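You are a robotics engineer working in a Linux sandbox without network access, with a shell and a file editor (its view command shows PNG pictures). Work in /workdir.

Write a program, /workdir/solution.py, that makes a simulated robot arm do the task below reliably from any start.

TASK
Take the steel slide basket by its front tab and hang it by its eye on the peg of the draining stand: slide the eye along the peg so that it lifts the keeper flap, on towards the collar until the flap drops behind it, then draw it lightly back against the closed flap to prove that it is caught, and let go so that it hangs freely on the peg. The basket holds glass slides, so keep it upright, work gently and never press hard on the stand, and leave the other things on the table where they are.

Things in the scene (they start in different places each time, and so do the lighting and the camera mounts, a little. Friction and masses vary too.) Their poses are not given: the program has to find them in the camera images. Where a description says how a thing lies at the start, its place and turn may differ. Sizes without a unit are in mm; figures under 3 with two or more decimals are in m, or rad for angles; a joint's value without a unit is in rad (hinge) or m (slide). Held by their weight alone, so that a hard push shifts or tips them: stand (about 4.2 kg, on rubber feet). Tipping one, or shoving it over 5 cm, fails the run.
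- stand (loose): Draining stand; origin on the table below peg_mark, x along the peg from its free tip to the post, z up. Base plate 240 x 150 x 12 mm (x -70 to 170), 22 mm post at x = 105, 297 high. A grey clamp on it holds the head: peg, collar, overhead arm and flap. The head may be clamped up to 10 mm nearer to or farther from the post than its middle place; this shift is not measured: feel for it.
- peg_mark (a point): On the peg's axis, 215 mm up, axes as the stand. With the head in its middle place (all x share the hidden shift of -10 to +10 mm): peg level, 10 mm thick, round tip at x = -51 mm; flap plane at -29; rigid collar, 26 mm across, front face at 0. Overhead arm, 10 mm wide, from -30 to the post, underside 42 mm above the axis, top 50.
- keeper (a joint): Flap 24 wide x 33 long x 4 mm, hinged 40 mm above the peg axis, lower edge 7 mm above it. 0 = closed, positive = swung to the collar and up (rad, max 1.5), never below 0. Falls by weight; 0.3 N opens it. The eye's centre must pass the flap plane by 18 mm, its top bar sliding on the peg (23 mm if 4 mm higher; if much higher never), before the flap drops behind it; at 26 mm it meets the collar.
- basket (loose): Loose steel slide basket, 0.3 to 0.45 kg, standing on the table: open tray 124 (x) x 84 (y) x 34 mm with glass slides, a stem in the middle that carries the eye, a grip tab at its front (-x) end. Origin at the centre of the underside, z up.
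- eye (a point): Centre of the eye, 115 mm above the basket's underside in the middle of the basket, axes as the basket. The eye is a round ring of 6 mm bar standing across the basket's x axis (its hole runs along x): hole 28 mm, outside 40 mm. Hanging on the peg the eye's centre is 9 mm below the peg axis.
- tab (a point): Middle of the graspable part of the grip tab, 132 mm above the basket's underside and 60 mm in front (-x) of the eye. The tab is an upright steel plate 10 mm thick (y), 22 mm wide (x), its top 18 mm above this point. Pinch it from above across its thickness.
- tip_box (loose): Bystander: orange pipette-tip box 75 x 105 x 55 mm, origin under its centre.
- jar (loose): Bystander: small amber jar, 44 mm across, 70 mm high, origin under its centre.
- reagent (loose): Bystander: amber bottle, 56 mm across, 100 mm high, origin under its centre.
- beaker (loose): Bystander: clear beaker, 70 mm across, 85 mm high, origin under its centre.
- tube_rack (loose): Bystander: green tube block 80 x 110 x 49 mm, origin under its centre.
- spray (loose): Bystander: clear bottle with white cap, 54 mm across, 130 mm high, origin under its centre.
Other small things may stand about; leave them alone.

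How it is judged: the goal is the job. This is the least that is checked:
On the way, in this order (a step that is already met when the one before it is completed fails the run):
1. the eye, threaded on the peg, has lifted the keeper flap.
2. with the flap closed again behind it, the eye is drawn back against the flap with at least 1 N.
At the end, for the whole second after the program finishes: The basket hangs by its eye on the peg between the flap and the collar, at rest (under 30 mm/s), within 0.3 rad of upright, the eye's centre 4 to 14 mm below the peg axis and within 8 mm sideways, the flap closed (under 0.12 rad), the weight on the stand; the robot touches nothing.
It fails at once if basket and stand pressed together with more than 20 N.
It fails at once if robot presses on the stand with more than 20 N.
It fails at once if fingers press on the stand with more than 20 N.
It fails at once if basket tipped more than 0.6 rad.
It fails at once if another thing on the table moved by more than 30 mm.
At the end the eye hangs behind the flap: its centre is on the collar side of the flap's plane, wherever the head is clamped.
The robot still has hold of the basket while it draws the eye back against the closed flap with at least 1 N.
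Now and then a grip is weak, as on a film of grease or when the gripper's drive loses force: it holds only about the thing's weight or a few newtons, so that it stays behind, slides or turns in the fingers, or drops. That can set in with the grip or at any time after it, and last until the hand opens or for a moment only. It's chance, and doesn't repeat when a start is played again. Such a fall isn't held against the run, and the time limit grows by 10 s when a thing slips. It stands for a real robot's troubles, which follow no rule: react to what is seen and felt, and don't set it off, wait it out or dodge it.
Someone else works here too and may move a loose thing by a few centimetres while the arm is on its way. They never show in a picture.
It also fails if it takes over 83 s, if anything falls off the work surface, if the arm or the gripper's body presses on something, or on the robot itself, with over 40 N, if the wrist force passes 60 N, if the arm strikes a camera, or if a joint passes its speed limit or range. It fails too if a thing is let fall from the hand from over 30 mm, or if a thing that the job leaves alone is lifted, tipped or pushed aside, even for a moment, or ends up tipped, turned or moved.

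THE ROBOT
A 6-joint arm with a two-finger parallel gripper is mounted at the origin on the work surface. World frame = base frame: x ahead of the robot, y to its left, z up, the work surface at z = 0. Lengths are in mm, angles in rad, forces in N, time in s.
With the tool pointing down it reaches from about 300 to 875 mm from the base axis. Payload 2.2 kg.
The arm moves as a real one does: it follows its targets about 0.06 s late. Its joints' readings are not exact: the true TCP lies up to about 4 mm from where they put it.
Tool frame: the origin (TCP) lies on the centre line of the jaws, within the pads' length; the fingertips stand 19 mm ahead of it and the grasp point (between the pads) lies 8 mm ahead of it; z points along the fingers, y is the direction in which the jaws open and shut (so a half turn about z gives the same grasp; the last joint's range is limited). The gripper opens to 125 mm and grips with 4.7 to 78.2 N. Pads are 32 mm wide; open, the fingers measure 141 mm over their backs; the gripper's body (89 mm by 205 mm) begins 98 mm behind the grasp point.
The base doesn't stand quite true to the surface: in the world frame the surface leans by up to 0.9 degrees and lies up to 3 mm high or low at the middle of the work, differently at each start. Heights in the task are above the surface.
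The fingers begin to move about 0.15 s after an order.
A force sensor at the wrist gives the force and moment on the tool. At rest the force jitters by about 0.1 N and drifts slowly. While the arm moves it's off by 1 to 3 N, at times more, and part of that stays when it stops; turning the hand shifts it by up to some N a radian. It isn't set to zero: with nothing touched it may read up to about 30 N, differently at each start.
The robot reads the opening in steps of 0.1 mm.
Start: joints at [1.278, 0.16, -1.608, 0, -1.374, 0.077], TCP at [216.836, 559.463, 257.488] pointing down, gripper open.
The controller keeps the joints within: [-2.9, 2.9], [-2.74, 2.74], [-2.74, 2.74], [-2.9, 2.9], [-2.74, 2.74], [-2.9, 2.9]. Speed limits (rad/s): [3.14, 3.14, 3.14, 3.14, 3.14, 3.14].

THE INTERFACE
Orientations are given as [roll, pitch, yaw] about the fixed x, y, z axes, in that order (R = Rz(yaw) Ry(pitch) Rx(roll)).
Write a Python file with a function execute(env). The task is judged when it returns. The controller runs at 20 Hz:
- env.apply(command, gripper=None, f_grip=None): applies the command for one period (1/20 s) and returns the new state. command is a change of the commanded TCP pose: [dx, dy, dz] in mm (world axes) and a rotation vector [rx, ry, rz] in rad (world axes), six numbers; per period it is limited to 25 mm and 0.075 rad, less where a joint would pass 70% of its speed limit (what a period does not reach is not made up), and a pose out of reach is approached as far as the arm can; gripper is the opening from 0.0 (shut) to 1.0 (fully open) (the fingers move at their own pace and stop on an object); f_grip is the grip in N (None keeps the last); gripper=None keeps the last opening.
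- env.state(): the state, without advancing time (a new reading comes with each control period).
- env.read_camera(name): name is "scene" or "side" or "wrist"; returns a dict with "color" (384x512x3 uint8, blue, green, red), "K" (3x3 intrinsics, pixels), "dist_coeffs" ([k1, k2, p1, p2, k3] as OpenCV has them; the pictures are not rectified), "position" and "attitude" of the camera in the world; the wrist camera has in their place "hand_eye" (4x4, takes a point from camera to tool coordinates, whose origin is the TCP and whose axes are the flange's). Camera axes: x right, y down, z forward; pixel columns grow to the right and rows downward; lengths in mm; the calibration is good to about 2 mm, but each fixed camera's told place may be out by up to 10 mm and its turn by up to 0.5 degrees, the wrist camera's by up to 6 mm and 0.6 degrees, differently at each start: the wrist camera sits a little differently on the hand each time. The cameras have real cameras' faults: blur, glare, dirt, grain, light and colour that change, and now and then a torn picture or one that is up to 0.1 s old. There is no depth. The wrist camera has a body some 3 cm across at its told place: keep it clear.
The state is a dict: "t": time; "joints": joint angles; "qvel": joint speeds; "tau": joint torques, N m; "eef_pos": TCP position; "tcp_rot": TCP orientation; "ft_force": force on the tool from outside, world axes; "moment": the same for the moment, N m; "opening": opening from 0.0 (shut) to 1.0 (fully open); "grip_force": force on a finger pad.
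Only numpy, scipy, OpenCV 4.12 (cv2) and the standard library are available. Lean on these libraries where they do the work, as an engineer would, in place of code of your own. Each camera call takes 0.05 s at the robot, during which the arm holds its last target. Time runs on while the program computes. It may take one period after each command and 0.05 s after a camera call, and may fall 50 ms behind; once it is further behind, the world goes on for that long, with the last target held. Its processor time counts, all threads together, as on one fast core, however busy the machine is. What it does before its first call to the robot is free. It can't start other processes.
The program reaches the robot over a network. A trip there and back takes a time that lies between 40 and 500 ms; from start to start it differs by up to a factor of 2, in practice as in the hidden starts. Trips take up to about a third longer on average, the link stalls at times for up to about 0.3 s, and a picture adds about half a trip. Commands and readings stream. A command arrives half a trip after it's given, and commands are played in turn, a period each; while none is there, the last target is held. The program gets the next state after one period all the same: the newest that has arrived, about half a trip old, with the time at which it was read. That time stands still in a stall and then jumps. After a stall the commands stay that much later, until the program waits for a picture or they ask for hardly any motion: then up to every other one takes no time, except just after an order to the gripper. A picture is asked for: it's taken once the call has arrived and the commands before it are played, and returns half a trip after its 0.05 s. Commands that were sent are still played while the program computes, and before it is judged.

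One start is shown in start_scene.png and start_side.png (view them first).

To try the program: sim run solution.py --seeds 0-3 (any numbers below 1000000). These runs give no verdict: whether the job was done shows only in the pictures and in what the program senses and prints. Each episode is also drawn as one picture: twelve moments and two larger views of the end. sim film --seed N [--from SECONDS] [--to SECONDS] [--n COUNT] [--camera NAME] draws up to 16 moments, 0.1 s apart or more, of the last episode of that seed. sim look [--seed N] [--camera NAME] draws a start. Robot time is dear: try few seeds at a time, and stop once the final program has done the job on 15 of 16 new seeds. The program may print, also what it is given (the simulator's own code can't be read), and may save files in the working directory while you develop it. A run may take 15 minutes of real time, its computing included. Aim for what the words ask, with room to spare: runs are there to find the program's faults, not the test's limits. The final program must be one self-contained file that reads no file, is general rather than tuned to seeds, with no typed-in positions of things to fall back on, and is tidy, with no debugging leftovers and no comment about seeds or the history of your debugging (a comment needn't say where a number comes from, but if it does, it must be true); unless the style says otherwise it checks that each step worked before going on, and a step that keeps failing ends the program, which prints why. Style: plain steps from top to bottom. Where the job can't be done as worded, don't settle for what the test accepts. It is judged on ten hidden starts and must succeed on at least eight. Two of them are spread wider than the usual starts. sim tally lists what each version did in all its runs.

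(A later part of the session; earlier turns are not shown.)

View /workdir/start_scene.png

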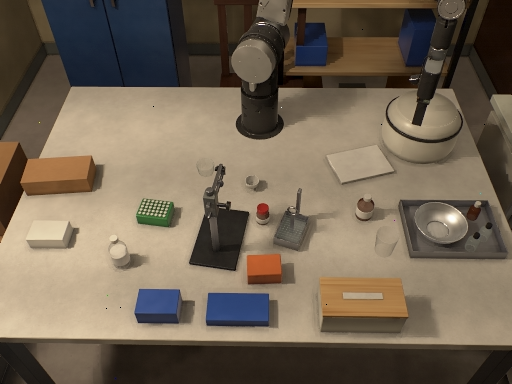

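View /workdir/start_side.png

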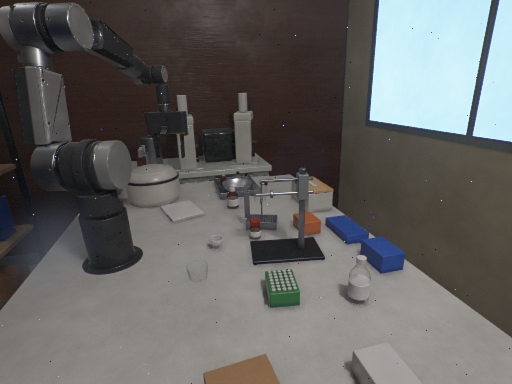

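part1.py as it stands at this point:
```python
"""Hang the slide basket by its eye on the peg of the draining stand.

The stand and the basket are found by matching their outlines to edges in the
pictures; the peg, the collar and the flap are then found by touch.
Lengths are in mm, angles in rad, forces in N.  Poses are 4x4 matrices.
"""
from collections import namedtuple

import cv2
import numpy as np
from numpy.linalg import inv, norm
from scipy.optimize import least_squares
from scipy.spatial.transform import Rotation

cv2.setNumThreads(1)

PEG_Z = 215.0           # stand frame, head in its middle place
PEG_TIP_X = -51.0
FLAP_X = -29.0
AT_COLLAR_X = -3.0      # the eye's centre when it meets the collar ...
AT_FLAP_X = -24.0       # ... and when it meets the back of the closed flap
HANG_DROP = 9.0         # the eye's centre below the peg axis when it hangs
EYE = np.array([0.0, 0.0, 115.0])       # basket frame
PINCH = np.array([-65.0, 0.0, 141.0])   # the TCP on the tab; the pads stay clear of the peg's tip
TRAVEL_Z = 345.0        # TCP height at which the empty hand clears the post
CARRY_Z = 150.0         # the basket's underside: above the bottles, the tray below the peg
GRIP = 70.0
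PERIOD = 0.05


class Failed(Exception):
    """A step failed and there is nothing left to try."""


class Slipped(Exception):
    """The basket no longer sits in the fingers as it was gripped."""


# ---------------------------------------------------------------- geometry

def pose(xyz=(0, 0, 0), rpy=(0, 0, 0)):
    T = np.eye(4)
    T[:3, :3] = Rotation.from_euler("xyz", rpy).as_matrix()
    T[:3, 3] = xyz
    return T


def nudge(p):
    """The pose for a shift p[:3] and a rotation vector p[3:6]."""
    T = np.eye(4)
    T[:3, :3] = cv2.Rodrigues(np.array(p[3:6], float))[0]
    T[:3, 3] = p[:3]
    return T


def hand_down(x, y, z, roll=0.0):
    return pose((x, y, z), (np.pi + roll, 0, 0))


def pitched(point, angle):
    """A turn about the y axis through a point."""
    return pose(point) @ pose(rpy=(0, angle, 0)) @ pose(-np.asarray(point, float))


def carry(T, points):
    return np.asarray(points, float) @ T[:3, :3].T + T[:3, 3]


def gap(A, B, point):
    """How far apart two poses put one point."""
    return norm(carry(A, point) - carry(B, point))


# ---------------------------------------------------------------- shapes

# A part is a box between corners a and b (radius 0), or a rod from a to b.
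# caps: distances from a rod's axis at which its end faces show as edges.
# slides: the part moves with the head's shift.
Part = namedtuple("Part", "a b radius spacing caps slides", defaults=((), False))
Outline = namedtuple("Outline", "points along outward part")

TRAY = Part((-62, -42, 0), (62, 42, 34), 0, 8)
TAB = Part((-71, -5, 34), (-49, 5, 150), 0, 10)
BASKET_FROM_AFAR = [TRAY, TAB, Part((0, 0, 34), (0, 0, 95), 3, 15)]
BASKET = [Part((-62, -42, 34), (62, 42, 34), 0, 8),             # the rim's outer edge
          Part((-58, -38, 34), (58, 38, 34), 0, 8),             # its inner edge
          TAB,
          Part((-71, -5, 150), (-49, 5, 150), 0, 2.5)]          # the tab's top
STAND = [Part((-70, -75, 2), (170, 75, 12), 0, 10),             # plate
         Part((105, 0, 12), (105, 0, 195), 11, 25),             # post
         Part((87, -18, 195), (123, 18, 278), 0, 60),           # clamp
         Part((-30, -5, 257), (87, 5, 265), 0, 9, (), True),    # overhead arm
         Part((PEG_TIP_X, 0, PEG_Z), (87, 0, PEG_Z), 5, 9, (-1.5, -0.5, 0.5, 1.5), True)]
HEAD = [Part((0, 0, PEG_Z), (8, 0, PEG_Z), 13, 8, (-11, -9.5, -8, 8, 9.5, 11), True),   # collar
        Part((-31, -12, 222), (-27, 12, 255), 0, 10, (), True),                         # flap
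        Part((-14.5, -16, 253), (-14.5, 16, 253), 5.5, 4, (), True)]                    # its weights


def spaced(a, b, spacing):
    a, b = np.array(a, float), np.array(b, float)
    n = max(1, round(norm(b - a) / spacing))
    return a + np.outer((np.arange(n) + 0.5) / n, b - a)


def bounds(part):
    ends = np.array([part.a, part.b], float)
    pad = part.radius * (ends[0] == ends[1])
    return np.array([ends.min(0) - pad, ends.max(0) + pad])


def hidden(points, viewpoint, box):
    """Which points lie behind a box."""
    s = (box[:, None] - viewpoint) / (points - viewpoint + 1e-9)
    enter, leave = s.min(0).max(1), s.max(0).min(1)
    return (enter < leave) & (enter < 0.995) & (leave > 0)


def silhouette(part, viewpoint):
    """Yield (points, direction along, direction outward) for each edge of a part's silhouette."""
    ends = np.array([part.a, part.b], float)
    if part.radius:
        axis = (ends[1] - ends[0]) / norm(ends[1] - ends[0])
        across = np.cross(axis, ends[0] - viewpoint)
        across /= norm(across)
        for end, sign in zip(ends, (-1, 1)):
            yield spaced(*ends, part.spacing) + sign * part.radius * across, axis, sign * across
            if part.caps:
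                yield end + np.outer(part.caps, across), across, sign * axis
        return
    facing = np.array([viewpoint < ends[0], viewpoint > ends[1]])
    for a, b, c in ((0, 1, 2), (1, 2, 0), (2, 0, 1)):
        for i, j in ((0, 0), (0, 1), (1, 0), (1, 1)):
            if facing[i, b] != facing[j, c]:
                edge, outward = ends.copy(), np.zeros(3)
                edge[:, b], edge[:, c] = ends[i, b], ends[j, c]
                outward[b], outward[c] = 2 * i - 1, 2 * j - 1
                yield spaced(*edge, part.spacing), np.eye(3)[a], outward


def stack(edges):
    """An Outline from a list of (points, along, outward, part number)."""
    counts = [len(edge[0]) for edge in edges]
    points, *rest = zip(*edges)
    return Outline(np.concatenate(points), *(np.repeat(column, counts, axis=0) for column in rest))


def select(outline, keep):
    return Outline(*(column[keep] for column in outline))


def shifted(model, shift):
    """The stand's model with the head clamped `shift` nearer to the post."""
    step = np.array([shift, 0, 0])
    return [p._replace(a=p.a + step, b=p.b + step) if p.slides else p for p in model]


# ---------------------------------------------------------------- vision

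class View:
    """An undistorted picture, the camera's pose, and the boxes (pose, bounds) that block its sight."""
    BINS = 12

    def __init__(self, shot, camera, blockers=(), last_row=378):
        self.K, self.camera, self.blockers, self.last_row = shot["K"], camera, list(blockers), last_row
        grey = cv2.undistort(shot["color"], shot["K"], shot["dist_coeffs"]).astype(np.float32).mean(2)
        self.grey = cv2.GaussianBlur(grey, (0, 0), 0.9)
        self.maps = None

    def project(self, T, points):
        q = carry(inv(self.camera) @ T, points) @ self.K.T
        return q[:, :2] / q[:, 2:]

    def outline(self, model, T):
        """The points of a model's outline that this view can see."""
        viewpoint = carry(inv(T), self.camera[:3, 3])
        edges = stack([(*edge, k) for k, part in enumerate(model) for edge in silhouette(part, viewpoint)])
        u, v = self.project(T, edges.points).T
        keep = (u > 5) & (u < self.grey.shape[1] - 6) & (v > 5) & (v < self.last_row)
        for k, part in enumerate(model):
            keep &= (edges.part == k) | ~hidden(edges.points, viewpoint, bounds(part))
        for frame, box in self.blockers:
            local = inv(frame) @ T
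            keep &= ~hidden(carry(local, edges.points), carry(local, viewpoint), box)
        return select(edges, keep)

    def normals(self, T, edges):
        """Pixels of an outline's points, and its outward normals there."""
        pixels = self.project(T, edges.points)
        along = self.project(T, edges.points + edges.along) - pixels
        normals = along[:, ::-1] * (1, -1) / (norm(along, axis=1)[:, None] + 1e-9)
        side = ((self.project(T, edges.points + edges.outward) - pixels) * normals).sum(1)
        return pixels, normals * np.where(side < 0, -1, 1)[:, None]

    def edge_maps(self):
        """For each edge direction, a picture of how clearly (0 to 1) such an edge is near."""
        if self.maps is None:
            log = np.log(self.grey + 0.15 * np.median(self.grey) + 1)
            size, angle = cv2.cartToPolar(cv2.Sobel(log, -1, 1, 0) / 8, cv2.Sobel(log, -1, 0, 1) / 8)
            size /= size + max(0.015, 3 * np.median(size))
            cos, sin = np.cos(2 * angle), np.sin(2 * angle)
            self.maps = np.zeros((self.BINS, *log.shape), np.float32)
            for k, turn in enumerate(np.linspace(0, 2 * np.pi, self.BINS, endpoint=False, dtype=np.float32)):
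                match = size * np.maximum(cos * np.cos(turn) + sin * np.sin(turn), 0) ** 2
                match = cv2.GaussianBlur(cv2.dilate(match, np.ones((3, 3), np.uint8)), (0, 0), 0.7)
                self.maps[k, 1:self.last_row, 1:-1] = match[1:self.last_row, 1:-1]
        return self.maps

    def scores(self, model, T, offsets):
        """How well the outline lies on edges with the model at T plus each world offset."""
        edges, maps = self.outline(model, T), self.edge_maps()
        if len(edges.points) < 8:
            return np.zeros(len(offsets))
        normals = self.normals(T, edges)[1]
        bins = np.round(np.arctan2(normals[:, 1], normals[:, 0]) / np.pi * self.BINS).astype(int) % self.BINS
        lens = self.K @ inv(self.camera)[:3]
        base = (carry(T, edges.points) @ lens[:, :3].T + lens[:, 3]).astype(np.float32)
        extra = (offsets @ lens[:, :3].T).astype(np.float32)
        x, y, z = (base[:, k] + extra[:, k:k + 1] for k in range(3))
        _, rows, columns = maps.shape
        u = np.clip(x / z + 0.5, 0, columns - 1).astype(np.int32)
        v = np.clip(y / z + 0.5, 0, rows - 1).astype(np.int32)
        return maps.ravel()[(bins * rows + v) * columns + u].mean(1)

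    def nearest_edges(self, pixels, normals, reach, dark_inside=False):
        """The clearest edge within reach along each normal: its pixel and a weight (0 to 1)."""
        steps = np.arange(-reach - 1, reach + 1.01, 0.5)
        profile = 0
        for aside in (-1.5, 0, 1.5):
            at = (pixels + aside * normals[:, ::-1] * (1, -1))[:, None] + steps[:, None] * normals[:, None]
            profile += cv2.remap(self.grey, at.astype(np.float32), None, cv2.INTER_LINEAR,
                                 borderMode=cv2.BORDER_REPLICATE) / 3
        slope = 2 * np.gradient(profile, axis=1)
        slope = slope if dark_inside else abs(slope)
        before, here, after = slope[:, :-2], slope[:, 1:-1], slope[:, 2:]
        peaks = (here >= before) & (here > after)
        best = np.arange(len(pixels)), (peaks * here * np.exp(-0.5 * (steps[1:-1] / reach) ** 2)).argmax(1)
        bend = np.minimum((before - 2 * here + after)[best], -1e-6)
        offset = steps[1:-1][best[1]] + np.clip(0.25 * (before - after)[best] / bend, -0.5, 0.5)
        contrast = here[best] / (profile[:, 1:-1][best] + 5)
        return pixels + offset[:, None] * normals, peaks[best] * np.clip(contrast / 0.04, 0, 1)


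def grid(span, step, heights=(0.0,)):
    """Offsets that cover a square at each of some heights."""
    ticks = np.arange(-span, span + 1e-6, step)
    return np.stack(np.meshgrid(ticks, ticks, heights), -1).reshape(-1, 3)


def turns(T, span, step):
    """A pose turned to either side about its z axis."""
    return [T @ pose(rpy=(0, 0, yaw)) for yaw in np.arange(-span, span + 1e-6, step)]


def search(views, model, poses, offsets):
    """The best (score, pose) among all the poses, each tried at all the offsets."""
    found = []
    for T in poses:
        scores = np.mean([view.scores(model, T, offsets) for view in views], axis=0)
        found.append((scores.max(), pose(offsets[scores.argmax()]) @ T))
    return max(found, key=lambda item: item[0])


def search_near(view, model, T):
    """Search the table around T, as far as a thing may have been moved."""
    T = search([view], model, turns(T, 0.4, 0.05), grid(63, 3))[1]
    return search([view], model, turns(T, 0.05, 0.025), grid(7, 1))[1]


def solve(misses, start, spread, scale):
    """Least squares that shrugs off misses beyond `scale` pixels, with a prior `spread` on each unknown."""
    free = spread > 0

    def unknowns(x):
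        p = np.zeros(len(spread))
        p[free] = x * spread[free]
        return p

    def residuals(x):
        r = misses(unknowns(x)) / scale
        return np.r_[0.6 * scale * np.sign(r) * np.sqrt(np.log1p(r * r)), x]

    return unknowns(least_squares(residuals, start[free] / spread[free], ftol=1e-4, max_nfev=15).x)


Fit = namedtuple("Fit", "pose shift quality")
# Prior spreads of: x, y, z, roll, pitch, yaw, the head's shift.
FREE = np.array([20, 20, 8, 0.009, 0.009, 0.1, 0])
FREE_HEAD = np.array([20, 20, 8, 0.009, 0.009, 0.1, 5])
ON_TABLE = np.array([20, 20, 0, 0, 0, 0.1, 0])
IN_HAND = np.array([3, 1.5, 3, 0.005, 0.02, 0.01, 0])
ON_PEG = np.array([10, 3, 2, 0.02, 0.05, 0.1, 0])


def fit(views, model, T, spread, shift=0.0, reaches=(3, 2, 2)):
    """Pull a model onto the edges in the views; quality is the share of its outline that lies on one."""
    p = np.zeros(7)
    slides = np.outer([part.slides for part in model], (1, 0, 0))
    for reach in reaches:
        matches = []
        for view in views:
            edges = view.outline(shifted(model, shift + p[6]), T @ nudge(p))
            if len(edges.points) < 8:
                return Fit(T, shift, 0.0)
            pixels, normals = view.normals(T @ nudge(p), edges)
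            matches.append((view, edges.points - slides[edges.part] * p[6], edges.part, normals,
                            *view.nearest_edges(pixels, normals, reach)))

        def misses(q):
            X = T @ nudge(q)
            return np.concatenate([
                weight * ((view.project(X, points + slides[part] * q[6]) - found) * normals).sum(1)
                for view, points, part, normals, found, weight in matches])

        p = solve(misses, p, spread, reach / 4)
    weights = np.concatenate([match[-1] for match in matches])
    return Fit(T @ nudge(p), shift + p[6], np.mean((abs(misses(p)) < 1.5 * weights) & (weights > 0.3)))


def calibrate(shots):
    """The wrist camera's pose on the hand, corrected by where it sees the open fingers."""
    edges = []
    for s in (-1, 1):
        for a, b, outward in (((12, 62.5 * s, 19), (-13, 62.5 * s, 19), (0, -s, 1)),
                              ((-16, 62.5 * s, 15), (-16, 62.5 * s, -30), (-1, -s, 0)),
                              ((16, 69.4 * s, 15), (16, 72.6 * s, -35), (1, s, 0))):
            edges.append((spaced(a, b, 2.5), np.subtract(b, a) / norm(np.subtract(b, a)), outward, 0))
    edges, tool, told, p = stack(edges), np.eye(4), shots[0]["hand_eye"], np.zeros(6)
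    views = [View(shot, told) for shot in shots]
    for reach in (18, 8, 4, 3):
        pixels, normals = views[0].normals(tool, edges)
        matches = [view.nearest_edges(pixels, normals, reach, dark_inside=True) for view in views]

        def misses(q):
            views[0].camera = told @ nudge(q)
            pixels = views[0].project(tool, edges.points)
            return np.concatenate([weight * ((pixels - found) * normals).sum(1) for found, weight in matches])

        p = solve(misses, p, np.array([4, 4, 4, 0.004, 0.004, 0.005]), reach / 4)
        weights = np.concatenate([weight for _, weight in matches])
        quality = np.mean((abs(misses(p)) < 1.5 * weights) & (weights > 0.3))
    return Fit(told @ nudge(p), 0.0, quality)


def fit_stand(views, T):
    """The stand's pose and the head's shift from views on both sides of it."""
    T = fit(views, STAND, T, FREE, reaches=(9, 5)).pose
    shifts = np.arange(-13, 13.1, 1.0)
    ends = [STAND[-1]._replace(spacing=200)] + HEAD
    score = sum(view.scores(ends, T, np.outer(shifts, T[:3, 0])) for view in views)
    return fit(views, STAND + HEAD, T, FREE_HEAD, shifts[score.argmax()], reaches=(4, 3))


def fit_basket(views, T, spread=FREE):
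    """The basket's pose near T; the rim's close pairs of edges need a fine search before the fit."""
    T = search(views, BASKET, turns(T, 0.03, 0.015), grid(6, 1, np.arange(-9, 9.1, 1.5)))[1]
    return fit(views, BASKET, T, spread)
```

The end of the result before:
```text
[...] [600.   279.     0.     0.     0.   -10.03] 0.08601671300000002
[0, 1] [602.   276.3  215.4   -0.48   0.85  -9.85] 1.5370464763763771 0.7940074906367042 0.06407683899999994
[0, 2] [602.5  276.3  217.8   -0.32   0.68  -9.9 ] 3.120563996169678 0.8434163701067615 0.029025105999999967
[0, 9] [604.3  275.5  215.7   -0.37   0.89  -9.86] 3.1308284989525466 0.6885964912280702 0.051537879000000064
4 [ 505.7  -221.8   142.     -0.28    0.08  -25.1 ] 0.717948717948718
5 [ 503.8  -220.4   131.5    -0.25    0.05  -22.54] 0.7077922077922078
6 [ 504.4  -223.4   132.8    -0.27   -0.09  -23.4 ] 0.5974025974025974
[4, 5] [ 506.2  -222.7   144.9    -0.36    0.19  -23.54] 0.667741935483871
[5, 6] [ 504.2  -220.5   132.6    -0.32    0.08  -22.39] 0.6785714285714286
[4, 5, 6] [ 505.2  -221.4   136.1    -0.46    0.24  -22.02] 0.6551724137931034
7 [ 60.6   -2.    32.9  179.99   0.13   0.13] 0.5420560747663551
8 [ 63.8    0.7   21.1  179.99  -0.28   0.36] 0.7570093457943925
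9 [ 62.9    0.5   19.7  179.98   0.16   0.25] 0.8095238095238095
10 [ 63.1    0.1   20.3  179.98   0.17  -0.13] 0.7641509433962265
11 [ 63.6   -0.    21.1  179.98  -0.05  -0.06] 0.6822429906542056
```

```bash
cd /workdir; python3 - <<'E'
s=open('part1.py').read()
s=s[:s.index('def fit_basket(')].rstrip()+'\n\n\n'
s=s.replace("FREE = np.array([20, 20, 8,","FREE = np.array([20, 20, 6,")
s=s.replace("IN_HAND = np.array([3, 1.5, 3, 0.005, 0.02, 0.01, 0])","IN_HAND = np.array([5, 2, 0, 0, 0, 0.02, 0])")
open('part1.py','w').write(s)
E
cat > part2.py <<'E'
# ---------------------------------------------------------------- the arm

class Arm:
    """Streams poses to the controller and keeps the last readings."""

    def __init__(self, env):
        self.env, self.state = env, env.state()
        self.target = self.pose()
        self.forces = [np.array(self.state["ft_force"])]
        self.hand_eye = None

    def pose(self):
        return pose(self.state["eef_pos"], self.state["tcp_rot"])

    def opening(self):
        return 125 * self.state["opening"]

    def send(self, target, **gripper):
        """Command a pose for one period; tell whether a new reading came."""
        turn = Rotation.from_matrix(target[:3, :3] @ self.target[:3, :3].T).as_rotvec()
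        state = self.env.apply(np.r_[target[:3, 3] - self.target[:3, 3], turn], **gripper)
        fresh = state["t"] > self.state["t"]
        self.state, self.target = state, target
        if fresh:
            self.forces.append(np.array(state["ft_force"]))
        return fresh

    def wait(self, readings, until=lambda: False):
        """Hold the pose for some new readings, or until a condition is met."""
        while readings > 0 and not until():
            readings -= self.send(self.target)
        return until()

    def force(self, readings=4):
        """The wrist force at rest."""
        self.wait(readings)
        return np.mean(self.forces[-readings:], axis=0)

    def arrived(self):
        return gap(self.pose(), self.target, (0, 0, 0)) < 1.0 and abs(np.array(self.state["qvel"])).max() < 0.01

    def glide(self, *goals, speed):
        """Run through the goals on smooth legs that overlap a little, which rounds the corners."""
        start, legs, begin = self.target, [], 0.0
        for before, goal in zip((start, *goals), goals):
            shift = goal[:3, 3] - before[:3, 3]
            turn = Rotation.from_matrix(goal[:3, :3] @ before[:3, :3].T).as_rotvec()
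            duration = 0.4 + max(norm(shift) / speed, norm(turn) / 0.8)
            legs.append((begin, duration, shift, turn))
            begin += duration - 0.3
        for t in np.arange(PERIOD, begin + 0.3 + PERIOD, PERIOD):
            T = start.copy()
            for began, duration, shift, turn in legs:
                share = 0.5 - 0.5 * np.cos(np.pi * np.clip((t - began) / duration, 0, 1))
                T[:3, 3] += share * shift
                T[:3, :3] = Rotation.from_rotvec(share * turn).as_matrix() @ T[:3, :3]
            self.send(T)

    def move(self, *goals, speed=280):
        """Glide, and wait until the arm stands at the last goal."""
        for _ in range(2):
            self.glide(*goals, speed=speed)
            if self.wait(30, self.arrived):
                return
            self.target, goals = self.pose(), goals[-1:]
        raise Failed("the arm does not reach its target")

    def feel(self, direction, reach, push, lead=1.0):
        """Creep along a direction until something pushes back; tell whether it did within reach.

        The readings come late, so the target is never more than `lead` ahead of
        the last position read: a slow link makes the arm slower, not the contact harder.
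        """
        zero = self.force(3)
        start, origin, sent = self.target, self.pose()[:3, 3], 0.0
        while True:
            done = (self.pose()[:3, 3] - origin) @ direction
            if (zero - np.mean(self.forces[-2:], axis=0)) @ direction > push:
                return True
            if done > reach - 0.3:
                return False
            sent = max(sent + 0.01, min(sent + 0.25 * lead, done + lead))
            self.send(pose(sent * direction) @ start)

    def grip(self):
        """Close the hand; tell whether it holds something as thick as the tab."""
        self.send(self.target, gripper=0.0, f_grip=GRIP)
        self.wait(30, lambda: self.state["grip_force"] > 0.8 * GRIP)
        self.wait(3)
        return 8 < self.opening() < 12

    def open(self, width=125):
        self.send(self.target, gripper=width / 125)
        if not self.wait(40, lambda: abs(self.opening() - width) < 2):
            raise Failed("the hand does not open")

    def shoot(self):
        """A wrist picture, with the hand's pose and opening."""
        self.wait(2)
        shot = self.env.read_camera("wrist")
        self.state = self.env.state()
        return shot, self.pose(), self.opening()

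    def view(self, shot, tool, opening, in_hand=None):
        """A wrist picture as a View, blocked by the fingers and by the tray if one is held."""
        finger = np.array([(-19, opening / 2 - 3, -100), (19, opening / 2 + 16, 22)])
        blockers = [(tool, finger), (tool @ pose(rpy=(0, 0, np.pi)), finger)]
        if in_hand is not None:
            blockers.append((tool @ in_hand, bounds(TRAY) + [[-4], [4]]))
        return View(shot, tool @ self.hand_eye, blockers, last_row=305)


# ---------------------------------------------------------------- steps

GOOD_FIT = 0.45
FORWARD, UP = np.eye(3)[0], np.eye(3)[2]


def lifted(T, z=TRAVEL_Z):
    return pose((0, 0, z - T[2, 3])) @ T


def side_of(stand, T):
    """+1 if a pose lies to the left of the peg, else -1."""
    return 1 if (inv(stand) @ T)[1, 3] > 0 else -1


def survey(env):
    """Rough poses of the stand and the basket, from the scene camera."""
    tiles = [pose((x, y, 0)) for x in (430, 620, 810) for y in (-380, -190, 0, 190, 380)]
    for _ in range(3):
        shot = env.read_camera("scene")
        view = View(shot, pose(shot["position"], shot["attitude"]))
        poses = [T for tile in tiles for T in turns(tile, 0.84, 0.12)]
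        stand_score, stand = search([view], STAND, poses, grid(91, 7))
        view.blockers = [(stand, bounds(part) + [[-6], [6]]) for part in STAND]
        view.erase_blocked()
        basket_score, basket = search([view], BASKET_FROM_AFAR, poses, grid(91, 7))
        if min(stand_score, basket_score) > 0.45:
            return stand, basket
    raise Failed("the scene camera does not show both the stand and the basket")


def measure_stand(arm, stand):
    """Look at the head from both sides; the first two pictures also calibrate the wrist camera."""
    for _ in range(3):
        first, shots = side_of(stand, arm.target), []
        for side in (first, -first):
            arm.move(stand @ hand_down(-55, 18 + 110 * side, TRAVEL_Z + 15, -0.3 * side))
            shots.append(arm.shoot())
        camera = calibrate([shot[0] for shot in shots])
        if camera.quality < 0.6:
            continue
        arm.hand_eye = camera.pose
        views = [arm.view(*shot) for shot in shots]
        earlier, stand = (search_near(view, STAND, stand) for view in views)
        found = fit_stand(views, stand)
        print("stand", show(earlier), show(stand), show(found.pose), found[1:], "cam", show(camera.pose), camera.quality)
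        if gap(earlier, stand, (0, 0, 0)) < 15 and found.quality > GOOD_FIT:
            return found.pose, found.shift
    raise Failed("the wrist camera cannot make out the stand")


def measure_basket(arm, basket, stand):
    """Look at the basket from its side away from the stand, then from above its tab."""
    x, y, yaw = *carry(inv(stand), basket[:3, 3])[:2], np.arctan2(*(inv(stand) @ basket)[1::-1, 0])
    basket = stand @ pose((x, y, 0), (0, 0, yaw))
    side = side_of(stand, basket)
    route = [lifted(arm.target), lifted(basket @ hand_down(-80, 18 + 90 * side, 0, -0.3 * side))]
    for _ in range(4):
        arm.move(*route, basket @ hand_down(-80, 18 + 90 * side, 230, -0.3 * side))
        aslant = arm.view(*arm.shoot())
        earlier = search_near(aslant, BASKET, basket)
        arm.move(earlier @ hand_down(PINCH[0], 0, 200))
        above = arm.view(*arm.shoot())
        basket, route = search_near(above, BASKET, earlier), []
        found = fit([aslant, above], BASKET, basket, FREE, reaches=(5, 3, 2))
        print("basket", show(earlier), show(basket), show(found.pose), found.quality)
        if gap(earlier, basket, (0, 0, 0)) < 10 and found.quality > GOOD_FIT:
            return found.pose
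    raise Failed("the wrist camera cannot make out the basket")


def execute(env):
    arm = Arm(env)
    arm.glide(lifted(arm.target), speed=280)
    stand, basket = survey(env)
    arm.wait(20, lambda: abs(np.array(arm.state["qvel"])).max() < 0.005)
    arm.wait(1)
    arm.target = arm.pose()
    stand, shift = measure_stand(arm, stand)
    basket = measure_basket(arm, basket, stand)
    arm.move(basket @ hand_down(*PINCH), speed=150)
    view = arm.view(*arm.shoot())
    found = fit([view], BASKET, search_near(view, BASKET, basket), ON_TABLE)
    print("at grasp", show(found.pose), found.quality)
    if gap(found.pose, basket, PINCH) > 4:
        basket = found.pose
        arm.move(basket @ hand_down(*PINCH), speed=100)
    empty = arm.force()
    print("grip", arm.grip())
    in_hand = inv(hand_down(*PINCH))

    def check():
        shot = arm.shoot()
        found = fit([arm.view(*shot)], BASKET, shot[1] @ in_hand, IN_HAND, reaches=(4, 2))
        print(arm.state["t"], "in hand", show(inv(shot[1] @ in_hand) @ found.pose), found.quality, (arm.force() - empty).round(1))
        return arm.view(*shot, in_hand)

    arm.move(pose((0, 0, 15)) @ arm.target, speed=80)
    check()
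    head = stand @ pose((shift, 0, PEG_Z))

    def eye_at(x, y, z):
        return head @ pose(np.array([x, y, z]) - EYE) @ inv(in_hand)

    high = CARRY_Z + EYE[2] - PEG_Z
    side = side_of(stand, basket)
    for route in ([basket @ hand_down(PINCH[0], 0, PINCH[2] + CARRY_Z), eye_at(-30, 18 + 115 * side, high)], [eye_at(PEG_TIP_X - 30, 0, high)], [eye_at(PEG_TIP_X - 11, 0, 2)]):
        arm.move(*route, speed=160)
        view = check()
        model = shifted(STAND + HEAD, shift)
        found = fit([view], model, search_near(view, model, stand), ON_TABLE)
        print("stand again", show(inv(stand) @ found.pose), found.quality)
        if route[0] is not route[-1] and gap(found.pose, stand, (0, 0, 0)) > 5:
            stand = found.pose
            return
    x, up = head[:3, 0], head[:3, 2]
    where = lambda: carry(inv(head) @ arm.pose() @ in_hand, EYE).round(1)
    for name, d, reach, push, lead in (("on", x, 32, 3, 2), ("down", -up, 18, 2, 1)):
        print(name, arm.feel(d, reach, push, lead), arm.state["t"], where(), arm.force(8) - empty, where())
    arm.move(pose(1.8 * up) @ arm.target)
    print("collar", arm.feel(x, 35, 3, 1), arm.state["t"], where(), arm.force(8) - empty, where())
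    arm.move(pose(-2 * x) @ arm.target)
    print("flap", arm.feel(-x, 26, 3, 1), arm.state["t"], where(), arm.force(8) - empty, where())
    arm.move(pose(10 * x) @ arm.target)
    print("down", arm.feel(-up, 8, 2, 1), arm.state["t"], where(), arm.force(8) - empty, where())
    arm.open(60)
    hang = arm.pose() @ in_hand
    for _ in range(12):
        view = arm.view(*arm.shoot())
        print(arm.state["t"], show(inv(hang) @ fit([view], BASKET, search_near(view, BASKET, hang), ON_TABLE).pose))
    arm.move(pose((0, 0, 60)) @ arm.target, speed=100)
E
python3 - <<'E'
s=open('/workdir/part1.py').read()
s=s.replace('''    def scores(self, model''','''    def erase(self, model, T):
        """Wipe a model's edges from the edge maps, so that nothing else is matched to them."""
        mask = np.zeros(self.grey.shape, np.uint8)
        for part in model:
            corners = np.stack(np.meshgrid(*bounds(part).T), -1).reshape(-1, 3)
            cv2.fillConvexPoly(mask, cv2.convexHull(self.project(T, corners).round().astype(np.int32)), 1)
        self.edge_maps()[:, cv2.dilate(mask, np.ones((5, 5), np.uint8)) > 0] = 0

    def scores(self, model''')
open('/workdir/part1.py','w').write(s)
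s=open('/workdir/part2.py').read()
s=s.replace('''        view.blockers = [(stand, bounds(part) + [[-6], [6]]) for part in STAND]
        view.erase_blocked()
''','''        view.erase(STAND, stand)
''')
open('/workdir/part2.py','w').write(s)
E
cat > dev/harness.py <<'E'

import pickle as _pk
np.set_printoptions(suppress=True, precision=2, linewidth=200)
def show(X): return np.r_[X[:3,3].round(1),np.degrees(Rotation.from_matrix(X[:3,:3]).as_euler('xyz')).round(2)]
class _Rec:
    def __init__(s,env): s.env=env; s.log=[]; s.shots=[]
    def state(s): return s.env.state()
    def apply(s,c,gripper=None,f_grip=None):
        st=s.env.apply(c,gripper,f_grip); s.log.append((np.array(c),gripper,f_grip,st)); return st
    def read_camera(s,n):
        c=s.env.read_camera(n); s.shots.append((n,c,s.env.state())); return c
_execute=execute
def execute(env):
    r=_Rec(env); f=env.state()['ft_force']
    try: _execute(r)
    finally:
        name='data/run_%d_%d_%d.pkl'%tuple(np.round(r.shots[0][1]['position'])); print(name)
        _pk.dump((r.log,r.shots),open(name,'wb'))
E
cat part1.py part2.py dev/harness.py > dev/run.py; sim run dev/run.py --seeds 0-1
```

```text
seed 0: stopped at 23.10 s: the program stopped with an error, or used up its computing time (23.1 s, 1.72 s of it while the program computed)
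  peaks (forces smoothed over 0.04 s; joint_speed as a share of its limit): {'wrist_N': 6.81, 'joint_speed': 0.33}
  printed:
    Traceback (most recent call last):
      File "/workdir/dev/run.py", line 617, in execute
        try: _execute(r)
             ~~~~~~~~^^^
      File "/workdir/dev/run.py", line 551, in execute
        basket = measure_basket(arm, basket, stand)
      File "/workdir/dev/run.py", line 540, in measure_basket
        raise Failed("the wrist camera cannot make out the basket")
    program.Failed: the wrist camera cannot make out the basket
    stand [ 610.   -201.      0.      0.      0.    -11.17] [ 608.   -194.      0.      0.      0.    -11.17] [ 605.7  -199.9    -6.3    -2.29    0.34  -11.75] (np.float64(9.915674124437183), np.float64(0.6397058823529411)) cam [  80.4    15.9  -183.7   -13.88    0.27   90.36] 0.9739583333333334
    basket [634.7  192.2  -22.4   -2.25   0.54  -6.9 ] [639.7  207.2  -22.4   -2.22   0.65  -4.03] [640.7  208.8  -20.3   -1.69   0.64  -3.21] 0.4901315789473684
    basket [635.7  193.2  -22.4   -2.25   0.54  -6.9 ] [638.7  209.2  -22.4   -2.22   0.65  -4.03] [640.6  209.2  -21.5   -2.08   0.92  -3.62] 0.4440789473684211
    basket [635.7  193.2  -22.4   -2.25   0.54  -6.9 ] [638.7  209.2  -22.4   -2.21   0.7   -2.6 ] [640.2  209.3  -21.9   -1.88   1.01  -2.57] 0.42574257425742573
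    basket [635.7  192.2  -22.4   -2.25   0.54  -6.9 ] [638.7  208.2  -22.4   -2.22   0.65  -4.03] [641.   209.1  -20.6   -1.73   0.74  -3.26] 0.4752475247524752
    data/run_1546_7_1319.pkl
seed 1: ran (50.75 s, 2.67 s of it while the program computed)
  peaks (forces smoothed over 0.04 s; joint_speed as a share of its limit): {'wrist_N': 9.16, 'joint_speed': 0.35}
  printed:
    stand [560.   116.     0.     0.     0.     9.74] [555.   118.     0.     0.     0.     9.74] [556.2  115.6    3.5   -0.35   1.07   9.72] (np.float64(-10.106943441980667), np.float64(0.8037383177570093)) cam [  79.8    21.5  -184.9   -13.9     0.16   90.17] 0.9947916666666666
    basket [ 597.1  -249.9     5.8    -0.64    0.93   -6.89] [ 597.1  -250.9     5.8    -0.66    0.91   -8.32] [ 595.8  -248.7     1.7    -0.42    1.18   -7.67] 0.6872964169381107
    at grasp [ 597.   -248.7     1.7    -0.42    1.18   -7.57] 0.7467532467532467
    grip True
    13.5667 in hand [ 0.3  -0.   -0.   -0.    0.   -0.03] 0.6944444444444444 [-0.   0.2 -3. ]
    17.125 in hand [ 0.5   0.   -0.    0.    0.    0.14] 0.8148148148148148 [-0.   0.2 -3. ]
    stand again [ 1.3  -1.3   0.    0.    0.   -0.14] 0.7901234567901234
    18.8083 in hand [ 0.4  -0.2   0.   -0.    0.   -0.02] 0.8055555555555556 [ 0.2 -0.2 -2.9]
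    stand again [3.   2.   0.   0.   0.   0.99] 0.7272727272727273
    20.0917 in hand [ 0.1 -0.1 -0.   0.   0.  -0.1] 0.7685185185185185 [-0.1  0.1 -3. ]
    stand again [1.6 1.  0.  0.  0.  1.8] 0.5909090909090909
    on False 23.7917 [-30.2   0.    1.9] [-0.09  0.23 -2.88] [-28.9  -0.    2. ]
    down True 27.4417 [-29.   -0.1 -10.5] [-1.9  -0.14  2.01] [-28.9  -0.1 -10.8]
    collar True 34.6917 [-2.4 -0.  -9.7] [-4.24 -0.66 -0.12] [-2.4 -0.  -9.8]
    flap True 40.2917 [-23.6   0.   -9.4] [ 4.09  0.65 -5.41] [-23.8   0.   -9.3]
    down True 43.0917 [-14.6   0.1 -10.4] [0.32 0.73 0.83] [-14.6   0.1 -10.6]
    44.225 [6.   1.9  0.1  0.   0.   1.07]
    44.6333 [3.9  1.3  0.1  0.   0.   0.94]
    45.0083 [4.9  1.6  0.1  0.   0.   0.76]
    45.3333 [ 3.5  -1.6   0.1   0.    0.   -1.44]
    45.7167 [5.  1.4 0.1 0.  0.  1.1]
    46.0583 [5.2 1.4 0.1 0.  0.  1.1]
    46.4 [4.4  1.5  0.1  0.   0.   1.18]
    46.7333 [4.9  1.4  0.1  0.   0.   1.12]
    47.0833 [4.6  1.4  0.1  0.   0.   1.15]
    47.425 [4.9  1.3  0.1  0.   0.   0.97]
    47.7583 [5.   1.5  0.1  0.   0.   1.12]
    48.0917 [4.7  1.3  0.1  0.   0.   1.17]
    data/run_1566_-4_1263.pkl
seed 0 drawn, picture: /workdir/pics/film_7_0.png
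seed 1 drawn, picture: /workdir/pics/film_7_1.png
2 run
```

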